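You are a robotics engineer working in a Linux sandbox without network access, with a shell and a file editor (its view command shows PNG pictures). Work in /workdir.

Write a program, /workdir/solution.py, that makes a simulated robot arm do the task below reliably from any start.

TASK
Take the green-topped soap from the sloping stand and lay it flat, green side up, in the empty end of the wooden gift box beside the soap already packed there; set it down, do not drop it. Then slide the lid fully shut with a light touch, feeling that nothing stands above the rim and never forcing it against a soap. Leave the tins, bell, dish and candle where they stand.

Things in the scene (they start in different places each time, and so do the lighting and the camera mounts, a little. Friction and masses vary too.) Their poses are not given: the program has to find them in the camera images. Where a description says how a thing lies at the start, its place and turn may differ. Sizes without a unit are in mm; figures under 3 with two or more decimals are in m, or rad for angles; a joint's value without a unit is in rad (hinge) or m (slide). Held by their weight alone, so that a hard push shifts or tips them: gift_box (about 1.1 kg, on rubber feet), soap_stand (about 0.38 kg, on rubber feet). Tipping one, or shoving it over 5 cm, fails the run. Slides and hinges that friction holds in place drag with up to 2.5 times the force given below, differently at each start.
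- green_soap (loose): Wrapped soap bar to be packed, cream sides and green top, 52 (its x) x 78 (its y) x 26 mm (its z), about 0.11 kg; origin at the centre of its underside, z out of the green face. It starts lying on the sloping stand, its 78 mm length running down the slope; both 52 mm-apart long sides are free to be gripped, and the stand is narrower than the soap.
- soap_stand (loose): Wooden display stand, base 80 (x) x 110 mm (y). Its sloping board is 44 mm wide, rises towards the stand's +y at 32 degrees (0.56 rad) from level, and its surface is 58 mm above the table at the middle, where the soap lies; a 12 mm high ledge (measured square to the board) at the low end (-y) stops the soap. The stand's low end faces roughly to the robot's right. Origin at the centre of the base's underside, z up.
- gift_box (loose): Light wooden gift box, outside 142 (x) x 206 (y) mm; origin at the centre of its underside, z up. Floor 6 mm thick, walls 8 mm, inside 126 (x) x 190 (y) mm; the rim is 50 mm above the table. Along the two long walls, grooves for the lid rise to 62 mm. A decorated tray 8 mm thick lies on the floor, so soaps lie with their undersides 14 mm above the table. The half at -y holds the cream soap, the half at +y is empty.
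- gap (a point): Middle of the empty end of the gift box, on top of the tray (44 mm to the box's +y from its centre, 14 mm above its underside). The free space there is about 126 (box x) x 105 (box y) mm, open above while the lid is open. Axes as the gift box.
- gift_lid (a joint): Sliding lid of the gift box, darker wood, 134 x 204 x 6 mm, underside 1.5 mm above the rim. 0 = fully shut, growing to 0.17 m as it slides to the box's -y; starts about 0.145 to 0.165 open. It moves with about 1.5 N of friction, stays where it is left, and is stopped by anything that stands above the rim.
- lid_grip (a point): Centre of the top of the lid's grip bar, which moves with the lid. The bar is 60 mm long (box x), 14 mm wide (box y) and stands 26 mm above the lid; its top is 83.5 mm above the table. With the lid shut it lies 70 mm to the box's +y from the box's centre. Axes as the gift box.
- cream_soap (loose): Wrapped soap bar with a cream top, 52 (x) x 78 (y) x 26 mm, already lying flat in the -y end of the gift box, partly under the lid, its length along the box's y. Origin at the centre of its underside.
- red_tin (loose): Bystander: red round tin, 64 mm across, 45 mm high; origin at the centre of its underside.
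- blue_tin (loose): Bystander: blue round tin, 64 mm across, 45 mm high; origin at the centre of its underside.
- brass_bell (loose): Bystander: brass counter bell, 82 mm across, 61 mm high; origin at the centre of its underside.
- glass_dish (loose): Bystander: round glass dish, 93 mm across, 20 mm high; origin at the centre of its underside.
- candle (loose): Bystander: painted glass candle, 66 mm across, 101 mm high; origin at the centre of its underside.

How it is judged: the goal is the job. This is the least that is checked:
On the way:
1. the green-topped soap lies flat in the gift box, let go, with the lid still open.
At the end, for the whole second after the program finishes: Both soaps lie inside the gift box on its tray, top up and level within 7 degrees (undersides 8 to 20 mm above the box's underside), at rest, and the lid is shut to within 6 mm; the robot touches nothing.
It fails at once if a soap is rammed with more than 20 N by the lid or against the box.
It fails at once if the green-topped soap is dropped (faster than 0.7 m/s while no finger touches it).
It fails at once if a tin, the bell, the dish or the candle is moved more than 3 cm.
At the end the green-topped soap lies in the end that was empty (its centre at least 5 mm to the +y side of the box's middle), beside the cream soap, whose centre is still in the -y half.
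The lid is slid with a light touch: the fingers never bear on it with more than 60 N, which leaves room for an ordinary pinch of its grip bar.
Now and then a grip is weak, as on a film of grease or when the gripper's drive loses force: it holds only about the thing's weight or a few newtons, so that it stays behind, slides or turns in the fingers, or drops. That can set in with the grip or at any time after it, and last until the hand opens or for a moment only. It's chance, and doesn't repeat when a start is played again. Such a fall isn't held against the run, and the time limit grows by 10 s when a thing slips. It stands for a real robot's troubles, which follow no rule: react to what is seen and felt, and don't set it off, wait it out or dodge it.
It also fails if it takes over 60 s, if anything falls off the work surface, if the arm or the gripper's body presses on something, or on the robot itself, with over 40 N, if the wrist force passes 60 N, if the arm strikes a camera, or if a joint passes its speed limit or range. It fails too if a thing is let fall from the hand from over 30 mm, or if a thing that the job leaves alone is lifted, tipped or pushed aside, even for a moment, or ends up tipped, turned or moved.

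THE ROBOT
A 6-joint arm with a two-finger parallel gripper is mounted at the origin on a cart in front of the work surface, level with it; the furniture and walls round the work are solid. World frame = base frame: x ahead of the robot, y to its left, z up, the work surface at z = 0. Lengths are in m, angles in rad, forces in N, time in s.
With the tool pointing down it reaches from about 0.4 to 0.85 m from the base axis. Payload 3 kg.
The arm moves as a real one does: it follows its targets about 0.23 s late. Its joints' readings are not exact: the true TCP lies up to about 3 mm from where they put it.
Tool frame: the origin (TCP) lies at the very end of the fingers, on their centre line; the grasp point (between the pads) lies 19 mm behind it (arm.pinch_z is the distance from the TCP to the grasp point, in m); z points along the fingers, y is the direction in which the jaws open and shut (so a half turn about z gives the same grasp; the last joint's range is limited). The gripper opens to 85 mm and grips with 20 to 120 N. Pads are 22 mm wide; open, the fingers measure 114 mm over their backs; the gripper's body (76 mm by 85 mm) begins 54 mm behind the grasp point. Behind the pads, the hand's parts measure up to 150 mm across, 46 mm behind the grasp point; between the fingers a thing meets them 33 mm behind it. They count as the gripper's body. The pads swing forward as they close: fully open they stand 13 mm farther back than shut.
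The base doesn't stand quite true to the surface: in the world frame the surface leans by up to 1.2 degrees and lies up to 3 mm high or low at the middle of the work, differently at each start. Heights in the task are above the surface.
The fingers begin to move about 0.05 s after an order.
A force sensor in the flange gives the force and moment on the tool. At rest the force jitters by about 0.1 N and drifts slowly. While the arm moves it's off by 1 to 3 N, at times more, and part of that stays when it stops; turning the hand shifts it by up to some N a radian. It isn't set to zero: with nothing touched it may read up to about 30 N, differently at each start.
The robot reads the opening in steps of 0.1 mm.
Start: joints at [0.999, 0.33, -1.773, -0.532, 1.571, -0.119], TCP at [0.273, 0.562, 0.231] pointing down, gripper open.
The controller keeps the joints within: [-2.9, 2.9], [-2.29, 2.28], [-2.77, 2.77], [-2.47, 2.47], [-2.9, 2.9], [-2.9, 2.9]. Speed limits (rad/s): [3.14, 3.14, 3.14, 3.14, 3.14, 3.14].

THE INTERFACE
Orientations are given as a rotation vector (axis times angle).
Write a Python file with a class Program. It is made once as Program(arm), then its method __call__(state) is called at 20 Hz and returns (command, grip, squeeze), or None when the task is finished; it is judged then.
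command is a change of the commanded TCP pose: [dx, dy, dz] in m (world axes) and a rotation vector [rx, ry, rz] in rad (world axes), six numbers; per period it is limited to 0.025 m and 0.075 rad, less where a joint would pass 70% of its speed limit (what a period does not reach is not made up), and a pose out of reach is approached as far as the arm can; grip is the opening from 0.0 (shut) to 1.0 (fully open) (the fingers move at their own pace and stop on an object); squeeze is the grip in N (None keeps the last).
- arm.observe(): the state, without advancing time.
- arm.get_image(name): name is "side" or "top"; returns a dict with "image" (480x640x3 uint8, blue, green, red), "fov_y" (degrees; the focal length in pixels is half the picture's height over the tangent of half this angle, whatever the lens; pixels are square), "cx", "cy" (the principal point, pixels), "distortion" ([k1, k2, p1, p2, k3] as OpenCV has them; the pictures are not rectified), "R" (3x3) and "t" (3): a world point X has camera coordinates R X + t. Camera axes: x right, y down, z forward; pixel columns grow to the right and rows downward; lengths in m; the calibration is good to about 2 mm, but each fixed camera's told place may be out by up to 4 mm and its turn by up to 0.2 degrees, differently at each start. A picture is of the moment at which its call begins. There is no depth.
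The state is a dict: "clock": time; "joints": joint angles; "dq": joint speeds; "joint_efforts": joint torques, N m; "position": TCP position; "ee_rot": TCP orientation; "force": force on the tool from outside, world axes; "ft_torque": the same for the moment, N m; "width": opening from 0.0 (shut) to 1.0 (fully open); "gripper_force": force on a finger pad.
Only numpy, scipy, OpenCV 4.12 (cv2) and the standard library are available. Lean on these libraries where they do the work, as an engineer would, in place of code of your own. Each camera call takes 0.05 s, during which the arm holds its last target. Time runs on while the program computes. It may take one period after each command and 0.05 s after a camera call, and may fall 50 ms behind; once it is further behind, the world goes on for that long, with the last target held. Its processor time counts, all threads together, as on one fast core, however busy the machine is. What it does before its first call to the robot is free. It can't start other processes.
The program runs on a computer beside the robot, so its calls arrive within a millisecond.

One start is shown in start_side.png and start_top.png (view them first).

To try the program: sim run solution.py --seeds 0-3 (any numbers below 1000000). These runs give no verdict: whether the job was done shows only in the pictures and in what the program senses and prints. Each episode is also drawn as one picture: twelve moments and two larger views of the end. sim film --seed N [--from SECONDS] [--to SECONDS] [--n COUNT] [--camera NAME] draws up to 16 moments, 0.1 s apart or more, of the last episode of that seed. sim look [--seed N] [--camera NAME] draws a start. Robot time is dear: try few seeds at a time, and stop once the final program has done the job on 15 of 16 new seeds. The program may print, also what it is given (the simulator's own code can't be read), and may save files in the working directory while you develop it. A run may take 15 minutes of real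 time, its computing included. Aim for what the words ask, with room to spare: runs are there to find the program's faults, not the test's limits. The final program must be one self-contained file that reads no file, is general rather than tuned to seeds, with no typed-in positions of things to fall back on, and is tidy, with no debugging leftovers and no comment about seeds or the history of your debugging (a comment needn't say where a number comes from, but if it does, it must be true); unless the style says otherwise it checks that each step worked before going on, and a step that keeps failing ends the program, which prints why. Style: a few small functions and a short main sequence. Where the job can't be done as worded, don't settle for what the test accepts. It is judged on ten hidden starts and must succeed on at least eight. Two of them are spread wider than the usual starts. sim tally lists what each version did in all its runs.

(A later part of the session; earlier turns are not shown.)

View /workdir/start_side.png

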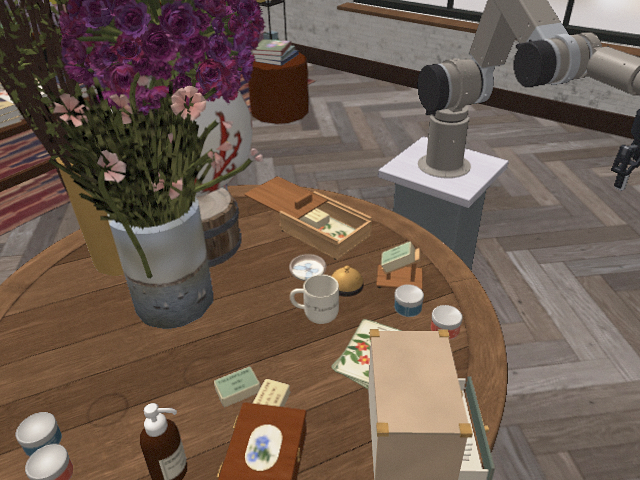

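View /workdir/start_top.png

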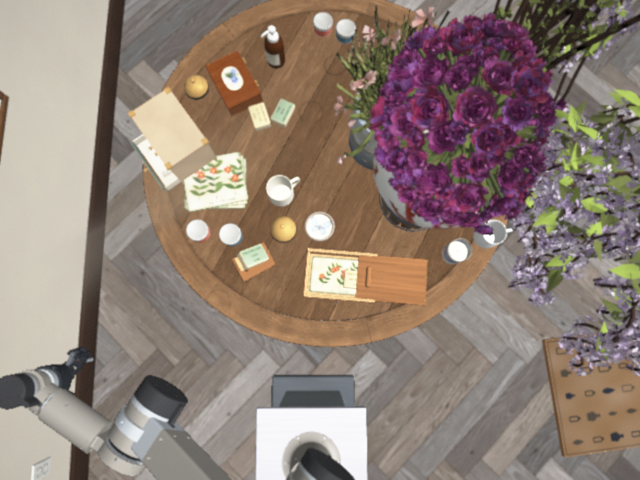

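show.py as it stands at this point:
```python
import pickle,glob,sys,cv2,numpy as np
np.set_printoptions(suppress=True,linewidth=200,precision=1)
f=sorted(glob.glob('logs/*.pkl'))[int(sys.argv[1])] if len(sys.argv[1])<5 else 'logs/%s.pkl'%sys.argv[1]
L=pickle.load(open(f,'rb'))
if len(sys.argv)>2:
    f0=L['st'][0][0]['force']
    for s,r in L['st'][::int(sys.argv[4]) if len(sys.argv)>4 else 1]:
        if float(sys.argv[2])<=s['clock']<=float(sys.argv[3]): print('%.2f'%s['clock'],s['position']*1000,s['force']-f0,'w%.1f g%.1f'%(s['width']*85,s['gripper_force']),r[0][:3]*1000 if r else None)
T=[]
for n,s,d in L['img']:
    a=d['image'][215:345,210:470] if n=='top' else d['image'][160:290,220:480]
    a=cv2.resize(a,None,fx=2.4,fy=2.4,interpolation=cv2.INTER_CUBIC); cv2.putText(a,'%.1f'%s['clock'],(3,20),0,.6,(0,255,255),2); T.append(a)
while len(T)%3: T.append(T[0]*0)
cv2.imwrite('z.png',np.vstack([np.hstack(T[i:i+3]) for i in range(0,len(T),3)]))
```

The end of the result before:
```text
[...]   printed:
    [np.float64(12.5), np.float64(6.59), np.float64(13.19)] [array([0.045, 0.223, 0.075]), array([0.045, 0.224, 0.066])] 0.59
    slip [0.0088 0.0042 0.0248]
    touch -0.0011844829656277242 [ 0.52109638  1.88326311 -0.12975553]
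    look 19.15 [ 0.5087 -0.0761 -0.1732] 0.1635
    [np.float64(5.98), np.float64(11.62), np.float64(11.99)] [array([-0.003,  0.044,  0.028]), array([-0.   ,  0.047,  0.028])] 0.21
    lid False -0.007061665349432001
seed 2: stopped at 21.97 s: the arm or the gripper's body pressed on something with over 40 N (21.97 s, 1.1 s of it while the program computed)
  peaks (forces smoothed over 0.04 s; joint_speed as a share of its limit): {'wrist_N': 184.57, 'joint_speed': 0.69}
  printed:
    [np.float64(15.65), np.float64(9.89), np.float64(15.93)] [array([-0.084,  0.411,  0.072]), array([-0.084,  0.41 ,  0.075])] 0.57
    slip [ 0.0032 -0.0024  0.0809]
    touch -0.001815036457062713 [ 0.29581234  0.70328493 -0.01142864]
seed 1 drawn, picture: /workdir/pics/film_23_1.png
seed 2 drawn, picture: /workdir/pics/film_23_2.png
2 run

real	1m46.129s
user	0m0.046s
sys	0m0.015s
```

```bash
cd /workdir; sim film --seed 2 --from 16 --to 22 --n 12; ls logs; python3 show.py -1 13 20 2 | tail -75;  python3 show.py -2 24 40 3| tail -75
```

View /workdir/pics/film_23_1.png

View /workdir/pics/film_23_2.png

```text
picture: /workdir/pics/part_0_2.png
1799215493492926161.pkl
1799215845857335406.pkl
1799215846139037586.pkl
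13.00 [515.9 -34.8  30.6] [ 1.2  0.1 -0.1] w51.4 g17.8 [ 0.   0.  -0.5]
13.10 [515.8 -34.7  29.5] [ 0.9  1.1 -0.4] w51.4 g17.8 [ 0.   0.  -0.5]
13.20 [515.7 -34.7  28.4] [0.3 0.8 0. ] w51.4 g17.8 [ 0.   0.  -0.5]
13.30 [515.6 -34.7  27.4] [1.  1.7 0. ] w51.4 g17.8 [ 0.   0.  -0.5]
13.40 [515.5 -34.7  26.3] [ 0.2  0.7 -0.3] w51.4 g17.8 [ 0.   0.  -0.5]
13.50 [516.3 -34.9  25.8] [0.9 1.6 0.3] w51.4 g17.7 [ 0.   0.  -0.5]
13.60 [516.5 -34.9  24.9] [ 1.1  1.  -0.4] w51.4 g17.7 [ 0.   0.  -0.5]
13.70 [516.7 -34.9  24. ] [ 0.9  1.3 -1. ] w51.4 g17.7 [ 0.   0.  -0.5]
13.80 [516.7 -35.   23. ] [ 1.5  1.2 -1.1] w51.4 g17.7 [ 0.   0.  -0.5]
13.90 [516.8 -35.   22.1] [ 0.6  1.7 -1.1] w51.4 g17.7 [ 0.   0.  -0.5]
14.00 [516.8 -35.   21.1] [ 1.1  1.2 -0.6] w51.4 g17.7 [ 0.   0.  -0.5]
14.10 [516.8 -35.   20.1] [ 0.5  1.5 -0.4] w51.4 g17.7 [ 0.   0.  -0.5]
14.20 [516.8 -35.   19.1] [ 1.4  1.5 -0.2] w51.4 g17.7 [ 0.   0.  -0.5]
14.30 [516.9 -35.   18.2] [0.1 1.2 2.2] w51.4 g18.2 [ 0.   0.  -0.5]
14.40 [517.  -35.   17.3] [-0.1  1.2  2.5] w51.4 g18.8 [ 0.   0.  -0.5]
14.50 [517.  -35.   16.3] [0.3 1.6 1.6] w51.4 g17.8 [ 0.   0.  -0.5]
14.60 [517.  -35.   15.2] [1.7 1.6 2. ] w51.4 g17.8 [ 0.   0.  -0.5]
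14.70 [517.  -35.   14.2] [2.1 1.2 2.4] w51.4 g17.8 [ 0.   0.  -0.5]
14.80 [516.9 -35.   13.2] [1.6 1.  2.2] w51.4 g17.8 [ 0.   0.  -0.5]
14.90 [517.4 -35.1  12.7] [-4.5  3.5 18. ] w51.0 g52.0 [0.8 0.  3.4]
15.00 [518.1 -35.2  12.7] [-5.1  3.1 24.3] w51.0 g52.9 [0. 0. 0.]
15.10 [518.  -35.2  12.5] [ 8.4 -1.6  1.3] w64.0 g2.8 [0. 0. 0.]
15.20 [518.  -35.2  12.5] [ 5.  -0.5  1.9] w67.0 g1.5 [0. 0. 0.]
15.30 [518.  -35.2  12.5] [ 4.5 -0.3  1.8] w67.0 g1.5 [0. 0. 0.]
15.40 [517.8 -35.2  12.3] [ 8.7 -0.7  4.8] w67.0 g2.9 [0. 0. 1.]
15.50 [517.8 -35.2  12.3] [ 8.3 -1.2  5.9] w67.0 g3.3 [0.  0.  4.9]
15.60 [517.4 -35.1  12.8] [ 0.7  0.3 -0.5] w67.0 g0.1 [0.  0.  8.2]
15.70 [518.1 -35.3  18.5] [ 0.   0.2 -1.4] w67.1 g0.0 [ 0.   0.  10.7]
15.80 [519.8 -35.6  30.5] [ 1.1  1.  -1.5] w67.1 g0.0 [ 0.  0. 12.]
15.90 [520.7 -35.8  46.9] [ 1.   1.4 -2.1] w67.1 g0.0 [ 0.  0. 12.]
16.00 [519.6 -35.6  66. ] [ 1.7 -0.1  0.1] w67.1 g0.0 [ 0.   0.  10.7]
16.10 [517.7 -35.2  86.5] [ 0.1  0.4 -0.9] w67.1 g0.0 [0.  0.  8.2]
16.20 [517.9 -35.2 108.4] [0.3 1.2 0.2] w67.1 g0.0 [0.  0.  4.9]
16.30 [517.9 -35.2 127.7] [ 0.9  2.  -0.1] w67.1 g0.0 [0. 0. 1.]
16.40 [517.6 -35.1 142.4] [0.7 1.1 0.3] w67.1 g0.0 [-0.9  2.1  0.2]
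16.50 [517.1 -35.  151.3] [ 0.8  1.1 -0.2] w79.4 g0.0 [-2.   4.8  0.6]
16.60 [516.1 -34.8 156.2] [ 0.7  1.4 -0.5] w85.0 g0.0 [-3.1  7.5  0.9]
16.70 [516.1 -31.1 161.4] [ 0.5  0.1 -0.6] w85.0 g0.0 [-4.1 10.   1.2]
16.80 [513.  -20.1 164.8] [0.8 0.3 0.6] w85.0 g0.0 [-5.  12.3  1.5]
16.90 [505.9  -3.3 166. ] [ 1.8  0.4 -0.6] w85.0 g0.0 [-5.9 14.4  1.7]
17.00 [497.9  17.4 168.5] [1.2 0.6 0.1] w85.0 g0.0 [-6.6 16.2  1.9]
17.10 [488.4  42.3 171.5] [ 1.   1.1 -0.3] w85.0 g0.0 [-7.3 17.8  2.1]
17.20 [477.2  71.2 175. ] [ 0.8  0.7 -0.9] w85.0 g0.0 [-7.8 19.   2.2]
17.30 [464.5 103.7 178.8] [ 1.8 -0.2 -0.9] w85.0 g0.0 [-8.1 19.8  2.3]
17.40 [450.7 139.  183. ] [ 1.  -0.6 -0.8] w85.0 g0.0 [-8.3 20.3  2.4]
17.50 [434.4 176.3 185.9] [ 2.1  0.6 -0.6] w85.0 g0.0 [-8.3 20.4  2.4]
17.60 [416.2 214.5 187.6] [0.6 0.8 0.2] w85.0 g0.0 [-8.2 20.1  2.4]
17.70 [400.5 254.1 194. ] [ 1.6  2.5 -1.3] w85.0 g0.0 [-7.9 19.4  2.3]
17.80 [384.9 294.1 201. ] [0.5 0.4 0.4] w85.0 g0.0 [-7.5 18.4  2.2]
17.90 [369.  333.3 206.1] [1.6 1.  0.3] w85.0 g0.0 [-7. 17.  2.]
18.00 [353.4 371.2 210.9] [1.3 0.8 0.2] w85.0 g0.0 [-6.3 15.4  1.8]
18.10 [338.5 407.1 215.4] [2.4 0.5 0.1] w85.0 g0.0 [-5.5 13.4  1.6]
18.20 [324.6 440.5 219.6] [1.8 0.6 0.3] w85.0 g0.0 [-4.6 11.2  1.3]
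18.30 [311.7 470.6 223.3] [1.5 1.6 0.2] w85.0 g0.0 [-3.6  8.8  1. ]
18.40 [300.6 496.7 226.5] [ 1.9  0.5 -0.7] w85.0 g0.0 [-2.5  6.2  0.7]
18.50 [291.2 518.5 229.1] [0.3 1.4 0.8] w85.0 g0.0 [-1.4  3.5  0.4]
18.60 [283.8 535.5 231.1] [0.5 1.1 0.2] w85.0 g0.0 [-0.3  0.7  0.1]
18.70 [278.6 547.6 232.4] [1.1 1.2 0.3] w85.0 g0.0 [0. 0. 0.]
18.80 [275.7 555.1 232.5] [ 1.8  1.1 -0.1] w85.0 g0.0 [0. 0. 0.]
18.90 [274.3 558.8 232.1] [1.1 0.1 0.5] w85.0 g0.0 [0. 0. 0.]
19.00 [273.7 560.6 231.7] [1.3 0.4 0. ] w85.0 g0.0 [0. 0. 0.]
19.10 [273.4 561.4 231.5] [ 1.2  0.4 -0.2] w85.0 g0.0 [0. 0. 0.]
19.97 [273.5 562.  231.3] [ 1.2  0.3 -0.3] w85.0 g0.0 [ 0.3 -1.  -0.1]
```

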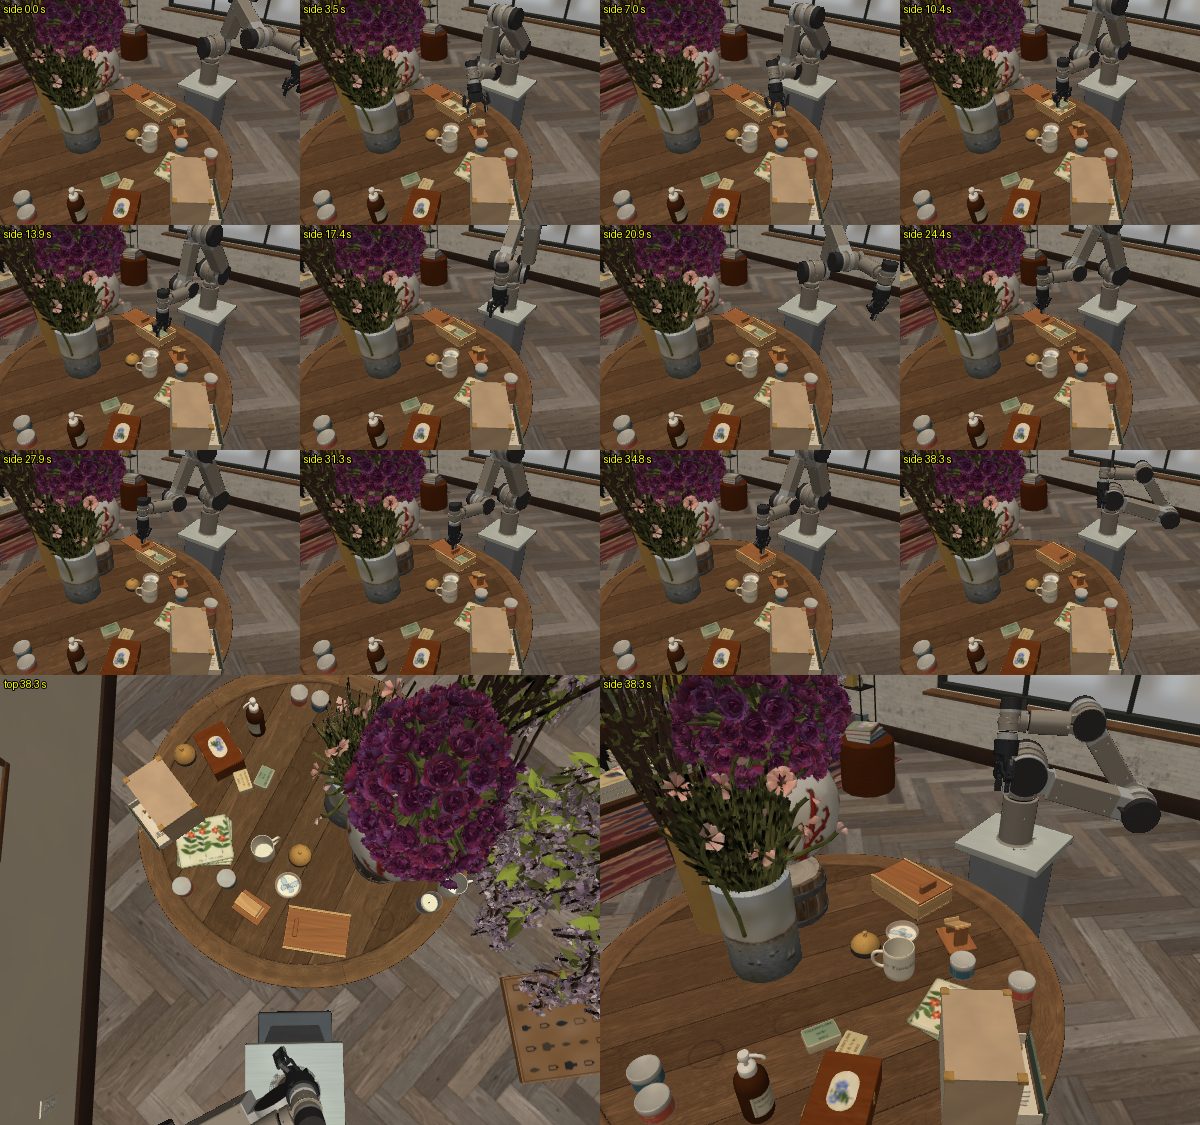

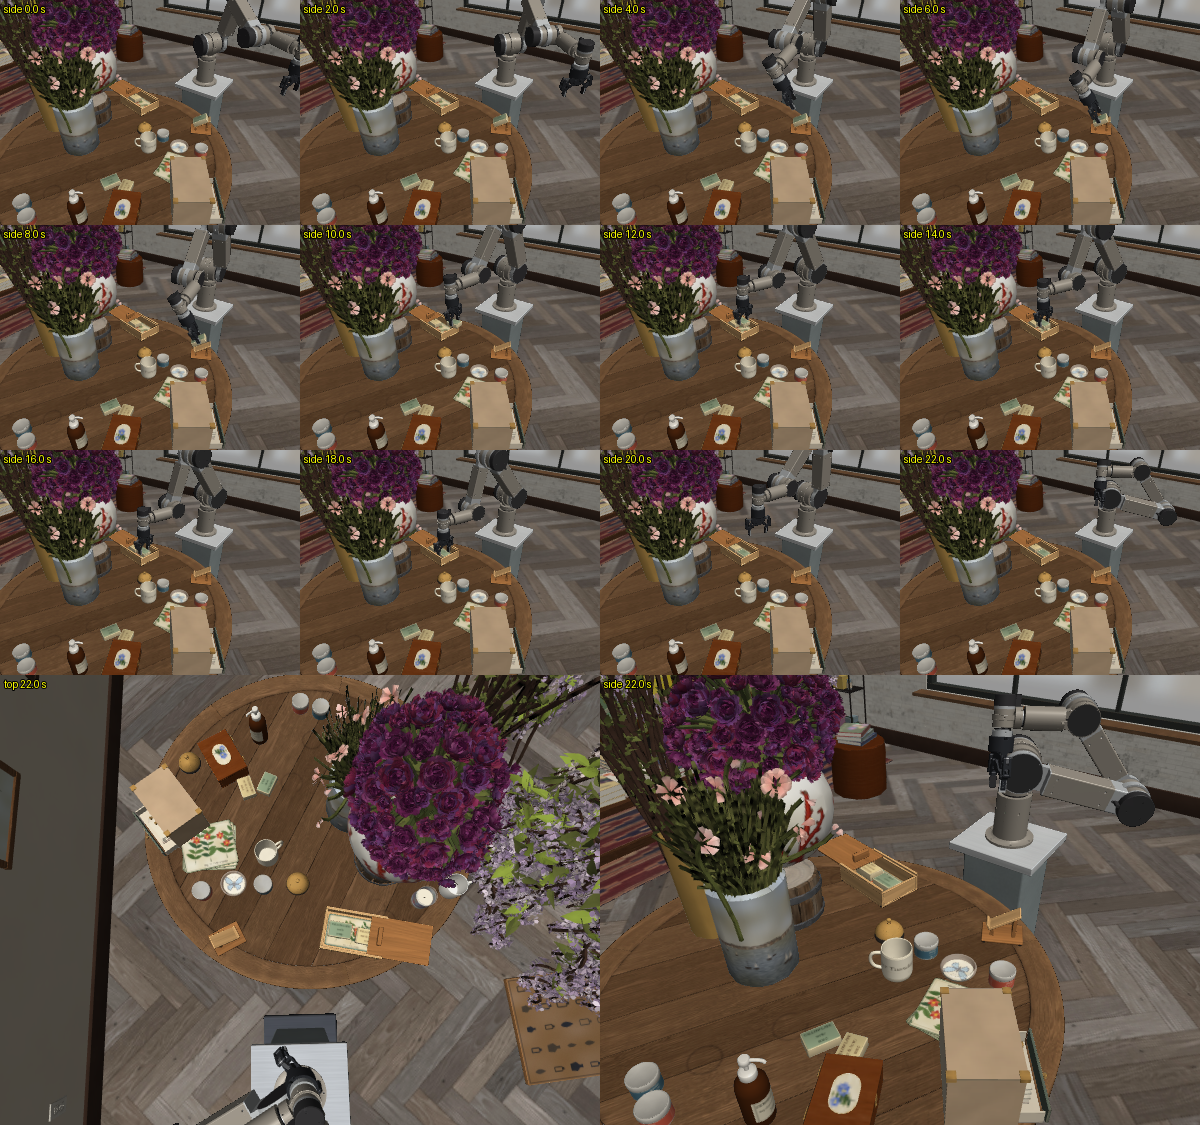

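```bash
cd /workdir; python3 - <<'E'
import pickle,glob,numpy as np
np.set_printoptions(suppress=True,linewidth=200,precision=3)
for f in sorted(glob.glob('logs/*.pkl'))[1:]:
    L=pickle.load(open(f,'rb'))['st']; print(f,L[-1][0]['clock'])
    for s,r in L[:-45:20]+L[-45::2]: print('%.2f'%s['clock'],s['position'],s['joints'],r[0],round(s['gripper_force']))
E
```

View /workdir/pics/part_0_2.png

```text
logs/1799215845857335406.pkl 21.2
0.00 [0.273 0.562 0.231] [ 0.999  0.33  -1.773 -0.532  1.571 -0.119] [ 0.    -0.    -0.    -0.     0.001 -0.002] 0
2.06 [0.323 0.493 0.219] [ 0.822  0.27  -1.855 -0.489  1.681  0.109] [ 0.007 -0.01  -0.002 -0.     0.018 -0.057] 0
3.06 [0.46  0.298 0.186] [ 0.278  0.246 -1.958 -0.42   1.959  0.704] [ 0.005 -0.008 -0.001 -0.     0.015 -0.046] 0
4.06 [0.531 0.197 0.155] [ 0.026  0.354 -1.951 -0.488  2.073  1.074] [-0.002  0.003 -0.009 -0.     0.    -0.   ] 0
5.06 [0.518 0.218 0.094] [ 0.062  0.48  -2.04  -0.714  2.083  1.117] [0. 0. 0. 0. 0. 0.] 0
6.06 [0.512 0.229 0.074] [ 0.082  0.53  -2.065 -0.798  2.088  1.138] [-0.  0. -0.  0.  0. -0.] 0
7.06 [0.51  0.233 0.068] [ 0.088  0.549 -2.072 -0.829  2.09   1.145] [ 0.    -0.001  0.002  0.     0.     0.   ] 52
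8.06 [0.515 0.221 0.1  ] [ 0.067  0.463 -2.04  -0.698  2.085  1.122] [ 0.    -0.002 -0.    -0.002 -0.    -0.003] 52
9.06 [0.517 0.128 0.098] [-0.06   0.404 -2.14  -0.787  1.953  1.191] [ 0.    -0.011 -0.    -0.016 -0.002 -0.018] 52
10.06 [ 0.52  -0.075  0.093] [-0.328  0.412 -2.225 -1.011  1.669  1.317] [ 0.    -0.006 -0.    -0.01  -0.001 -0.011] 52
11.06 [ 0.52  -0.148  0.09 ] [-0.415  0.466 -2.211 -1.104  1.571  1.36 ] [ 0. -0.  0. -0. -0. -0.] 52
12.25 [ 0.522 -0.15   0.067] [-0.417  0.543 -2.214 -1.188  1.569  1.36 ] [-0.     0.    -0.     0.001  0.001  0.   ] 52
13.25 [ 0.52  -0.149  0.062] [-0.417  0.557 -2.218 -1.203  1.569  1.36 ] [ 0.     0.    -0.001  0.    -0.     0.   ] 52
14.25 [ 0.52  -0.149  0.052] [-0.417  0.589 -2.219 -1.236  1.571  1.36 ] [ 0.     0.    -0.001  0.    -0.     0.   ] 52
15.25 [ 0.52  -0.148  0.042] [-0.415  0.622 -2.219 -1.269  1.571  1.359] [ 0.     0.    -0.001  0.    -0.     0.   ] 52
16.25 [ 0.519 -0.148  0.031] [-0.415  0.655 -2.219 -1.301  1.571  1.359] [ 0.     0.    -0.001  0.    -0.     0.   ] 52
17.25 [ 0.52  -0.148  0.022] [-0.415  0.689 -2.216 -1.332  1.572  1.359] [ 0.     0.    -0.001  0.    -0.     0.   ] 52
18.25 [ 0.521 -0.148  0.018] [-0.415  0.701 -2.214 -1.344  1.572  1.359] [0.    0.    0.009 0.    0.    0.   ] 0
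19.00 [ 0.518 -0.147  0.138] [-0.415  0.321 -2.176 -0.918  1.572  1.359] [-0.     0.001  0.    -0.     0.    -0.004] 0
19.10 [ 0.518 -0.147  0.148] [-0.415  0.296 -2.168 -0.884  1.572  1.359] [-0.001  0.002  0.    -0.     0.    -0.009] 0
19.20 [ 0.518 -0.147  0.153] [-0.415  0.282 -2.164 -0.867  1.572  1.365] [-0.001  0.003  0.    -0.     0.    -0.015] 0
19.30 [ 0.518 -0.145  0.157] [-0.412  0.271 -2.163 -0.86   1.572  1.38 ] [-0.002  0.004  0.    -0.     0.    -0.02 ] 0
19.40 [ 0.519 -0.141  0.161] [-0.404  0.261 -2.164 -0.857  1.572  1.407] [-0.002  0.006  0.001 -0.     0.    -0.025] 0
19.50 [ 0.517 -0.134  0.163] [-0.394  0.249 -2.175 -0.857  1.572  1.447] [-0.002  0.007  0.001 -0.     0.    -0.03 ] 0
19.60 [ 0.514 -0.125  0.164] [-0.38   0.235 -2.19  -0.857  1.572  1.501] [-0.003  0.008  0.001 -0.     0.    -0.034] 0
19.70 [ 0.51  -0.114  0.165] [-0.363  0.218 -2.208 -0.857  1.572  1.568] [-0.003  0.009  0.001 -0.     0.    -0.039] 0
19.80 [ 0.505 -0.1    0.166] [-0.341  0.197 -2.229 -0.857  1.572  1.649] [-0.003  0.01   0.001 -0.     0.    -0.043] 0
19.90 [ 0.5   -0.085  0.168] [-0.315  0.175 -2.252 -0.857  1.572  1.744] [-0.004  0.011  0.001 -0.     0.    -0.047] 0
20.00 [ 0.494 -0.067  0.17 ] [-0.285  0.149 -2.276 -0.857  1.572  1.851] [-0.004  0.011  0.001 -0.     0.    -0.05 ] 0
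20.10 [ 0.488 -0.048  0.172] [-0.25   0.122 -2.3   -0.857  1.572  1.972] [-0.004  0.012  0.001 -0.     0.    -0.054] 0
20.20 [ 0.481 -0.027  0.174] [-0.21   0.094 -2.323 -0.852  1.572  2.105] [-0.004  0.013  0.001 -0.     0.    -0.056] 0
20.30 [ 0.473 -0.004  0.177] [-0.166  0.066 -2.345 -0.845  1.572  2.25 ] [-0.005  0.013  0.001 -0.     0.    -0.059] 0
20.40 [0.465 0.021 0.179] [-0.116  0.039 -2.363 -0.837  1.572  2.406] [-0.005  0.014  0.001 -0.     0.    -0.061] 0
20.50 [0.456 0.046 0.182] [-0.062  0.013 -2.379 -0.827  1.572  2.573] [-0.005  0.014  0.001 -0.     0.    -0.063] 0
20.60 [0.447 0.067 0.184] [-0.018 -0.014 -2.394 -0.816  1.574  2.728] [-0.005  0.014  0.001 -0.     0.    -0.064] 0
20.70 [0.436 0.072 0.187] [-0.014 -0.052 -2.417 -0.801  1.588  2.82 ] [-0.005  0.015  0.001 -0.     0.    -0.065] 0
20.80 [0.424 0.064 0.19 ] [-0.046 -0.104 -2.449 -0.78   1.61   2.864] [-0.005  0.015  0.001 -0.     0.    -0.065] 0
20.90 [0.41  0.048 0.193] [-0.102 -0.173 -2.489 -0.751  1.636  2.884] [-0.005  0.015  0.001 -0.     0.    -0.065] 0
21.00 [0.391 0.029 0.197] [-0.171 -0.259 -2.533 -0.709  1.663  2.893] [-0.005  0.015  0.001 -0.     0.    -0.064] 0
21.10 [0.37  0.011 0.201] [-0.248 -0.367 -2.579 -0.647  1.691  2.897] [-0.005  0.014  0.001 -0.     0.    -0.063] 0
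21.20 [ 0.344 -0.005  0.205] [-0.332 -0.504 -2.623 -0.553  1.718  2.898] [-0.005  0.014  0.001 -0.     0.    -0.062] 0
logs/1799215846139037586.pkl 31.8167
0.00 [0.273 0.562 0.231] [ 0.999  0.33  -1.773 -0.532  1.571 -0.119] [ 0.    -0.001 -0.     0.001 -0.    -0.   ] 0
1.93 [0.38  0.405 0.206] [ 0.657  0.218 -2.232 -1.062  1.636 -0.391] [ 0.012 -0.018 -0.003  0.019 -0.012 -0.007] 0
2.92 [0.561 0.12  0.164] [-0.097  0.509 -2.348 -1.587  2.028 -0.96 ] [ 0.002  0.002 -0.008  0.     0.     0.   ] 0
3.92 [0.588 0.127 0.086] [-0.086  0.832 -2.236 -1.819  2.04  -0.936] [0. 0. 0. 0. 0. 0.] 0
4.92 [0.595 0.138 0.066] [-0.064  0.912 -2.186 -1.859  2.033 -0.914] [0. 0. 0. 0. 0. 0.] 0
5.92 [0.597 0.14  0.061] [-0.059  0.932 -2.173 -1.869  2.031 -0.908] [-0.001 -0.001  0.002  0.     0.     0.   ] 20
6.92 [0.589 0.129 0.098] [-0.08   0.792 -2.238 -1.782  2.037 -0.932] [-0.002 -0.004 -0.    -0.013  0.006  0.011] 18
7.92 [ 0.532 -0.001  0.093] [-0.191  0.457 -2.281 -1.202  1.686 -1.491] [-0.001 -0.003 -0.    -0.009  0.004  0.008] 18
9.10 [ 0.517 -0.035  0.086] [-0.212  0.447 -2.29  -1.167  1.572 -1.606] [ 0.     0.    -0.003 -0.    -0.     0.   ] 18
10.10 [ 0.517 -0.035  0.06 ] [-0.212  0.536 -2.296 -1.262  1.572 -1.606] [ 0.     0.    -0.001  0.     0.     0.   ] 18
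11.10 [ 0.517 -0.035  0.05 ] [-0.212  0.571 -2.297 -1.297  1.572 -1.606] [ 0.     0.    -0.001  0.     0.     0.   ] 18
12.10 [ 0.517 -0.035  0.04 ] [-0.212  0.606 -2.297 -1.332  1.572 -1.606] [ 0.     0.    -0.001  0.     0.     0.   ] 18
13.10 [ 0.516 -0.035  0.03 ] [-0.212  0.642 -2.297 -1.367  1.572 -1.606] [ 0.     0.    -0.001  0.     0.     0.   ] 18
14.10 [ 0.517 -0.035  0.02 ] [-0.212  0.679 -2.292 -1.4    1.572 -1.606] [ 0.     0.    -0.001  0.     0.     0.   ] 18
15.10 [ 0.518 -0.035  0.013] [-0.212  0.71  -2.288 -1.431  1.572 -1.606] [0. 0. 0. 0. 0. 0.] 3
16.10 [ 0.518 -0.035  0.087] [-0.212  0.445 -2.285 -1.157  1.572 -1.606] [0.    0.    0.008 0.    0.    0.   ] 0
17.10 [0.488 0.042 0.172] [-0.066  0.124 -2.302 -0.861  1.572 -1.459] [-0.007  0.018  0.002 -0.     0.    -0.   ] 0
18.10 [0.339 0.407 0.215] [ 0.736  0.119 -2.115 -0.668  1.572 -0.657] [-0.005  0.013  0.002 -0.     0.    -0.   ] 0
19.10 [0.273 0.561 0.232] [ 0.998  0.328 -1.776 -0.535  1.572 -0.396] [0. 0. 0. 0. 0. 0.] 0
20.87 [0.292 0.494 0.224] [ 0.906  0.215 -1.955 -0.598  1.571 -0.206] [ 0.003 -0.011 -0.001 -0.     0.    -0.047] 0
21.87 [0.367 0.236 0.201] [ 0.4   -0.107 -2.398 -0.719  1.571  0.353] [ 0.004 -0.016 -0.001 -0.     0.    -0.065] 0
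22.87 [ 0.445 -0.055  0.173] [-0.288  0.011 -2.412 -0.849  1.571  0.872] [ 0.003 -0.01  -0.001 -0.     0.    -0.041] 0
23.87 [ 0.486 -0.195  0.159] [-0.524  0.235 -2.208 -0.87   1.571  1.209] [ 0.     0.    -0.014 -0.    -0.     0.   ] 0
24.87 [ 0.487 -0.199  0.098] [-0.528  0.42  -2.255 -1.105  1.571  1.216] [ 0.     0.    -0.002  0.     0.     0.   ] 0
25.87 [ 0.487 -0.198  0.071] [-0.528  0.508 -2.267 -1.203  1.571  1.216] [ 0.     0.    -0.001  0.     0.     0.   ] 0
26.87 [ 0.487 -0.198  0.06 ] [-0.528  0.544 -2.269 -1.241  1.571  1.216] [ 0.     0.    -0.001  0.     0.     0.   ] 0
27.87 [ 0.487 -0.198  0.067] [-0.528  0.518 -2.269 -1.214  1.571  1.217] [0.    0.001 0.    0.    0.    0.   ] 0
28.87 [ 0.492 -0.174  0.068] [-0.482  0.511 -2.282 -1.222  1.571  1.262] [0.    0.001 0.    0.    0.    0.   ] 1
29.62 [ 0.496 -0.152  0.068] [-0.44   0.507 -2.293 -1.23   1.571  1.304] [0.    0.001 0.    0.    0.    0.   ] 1
29.72 [ 0.496 -0.149  0.068] [-0.434  0.507 -2.295 -1.23   1.571  1.31 ] [0.    0.001 0.    0.    0.    0.   ] 1
29.82 [ 0.497 -0.146  0.068] [-0.429  0.506 -2.296 -1.231  1.571  1.315] [0.    0.001 0.    0.    0.    0.   ] 1
29.92 [ 0.497 -0.143  0.068] [-0.423  0.506 -2.297 -1.232  1.571  1.321] [0.    0.001 0.    0.    0.    0.   ] 1
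30.02 [ 0.498 -0.14   0.068] [-0.417  0.506 -2.298 -1.233  1.571  1.327] [0.    0.001 0.    0.    0.    0.   ] 1
30.12 [ 0.498 -0.137  0.068] [-0.412  0.505 -2.299 -1.233  1.571  1.332] [0.    0.001 0.    0.    0.    0.   ] 1
30.22 [ 0.499 -0.134  0.068] [-0.406  0.505 -2.3   -1.234  1.571  1.338] [0.    0.001 0.    0.    0.    0.   ] 1
30.32 [ 0.499 -0.131  0.068] [-0.4    0.505 -2.3   -1.234  1.571  1.344] [0.    0.001 0.    0.    0.    0.   ] 1
30.42 [ 0.5   -0.128  0.068] [-0.395  0.504 -2.301 -1.235  1.571  1.349] [0.    0.001 0.    0.    0.    0.   ] 1
30.52 [ 0.501 -0.125  0.068] [-0.389  0.504 -2.302 -1.235  1.571  1.355] [0.    0.001 0.    0.    0.    0.   ] 1
30.62 [ 0.501 -0.122  0.068] [-0.383  0.504 -2.303 -1.236  1.571  1.361] [0.    0.001 0.    0.    0.    0.   ] 1
30.72 [ 0.502 -0.119  0.068] [-0.377  0.504 -2.303 -1.236  1.571  1.367] [0.    0.001 0.    0.    0.    0.   ] 1
30.82 [ 0.502 -0.116  0.068] [-0.372  0.503 -2.304 -1.237  1.571  1.372] [0.    0.001 0.    0.    0.    0.   ] 1
30.92 [ 0.503 -0.113  0.068] [-0.366  0.503 -2.304 -1.237  1.571  1.378] [0.    0.001 0.    0.    0.    0.   ] 1
31.02 [ 0.503 -0.11   0.068] [-0.36   0.503 -2.305 -1.237  1.571  1.384] [0.    0.001 0.    0.    0.    0.   ] 1
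31.12 [ 0.504 -0.107  0.068] [-0.354  0.503 -2.305 -1.237  1.571  1.39 ] [0.    0.001 0.    0.    0.    0.   ] 1
31.22 [ 0.504 -0.104  0.068] [-0.348  0.503 -2.305 -1.238  1.571  1.396] [0.    0.001 0.    0.    0.    0.   ] 1
31.32 [ 0.505 -0.101  0.068] [-0.343  0.503 -2.306 -1.238  1.571  1.401] [0.    0.001 0.    0.    0.    0.   ] 1
31.42 [ 0.505 -0.098  0.068] [-0.337  0.503 -2.306 -1.238  1.571  1.407] [0.    0.001 0.    0.    0.    0.   ] 1
31.52 [ 0.506 -0.095  0.068] [-0.331  0.502 -2.306 -1.238  1.571  1.413] [0.    0.001 0.    0.    0.    0.   ] 1
31.62 [ 0.506 -0.092  0.068] [-0.325  0.502 -2.306 -1.238  1.571  1.419] [0.    0.001 0.    0.    0.    0.   ] 1
31.72 [ 0.507 -0.089  0.068] [-0.319  0.502 -2.306 -1.238  1.571  1.425] [0.    0.001 0.    0.    0.    0.   ] 1
31.82 [ 0.507 -0.087  0.068] [-0.314  0.502 -2.306 -1.238  1.571  1.43 ] [0.    0.001 0.    0.    0.    0.   ] 1
```

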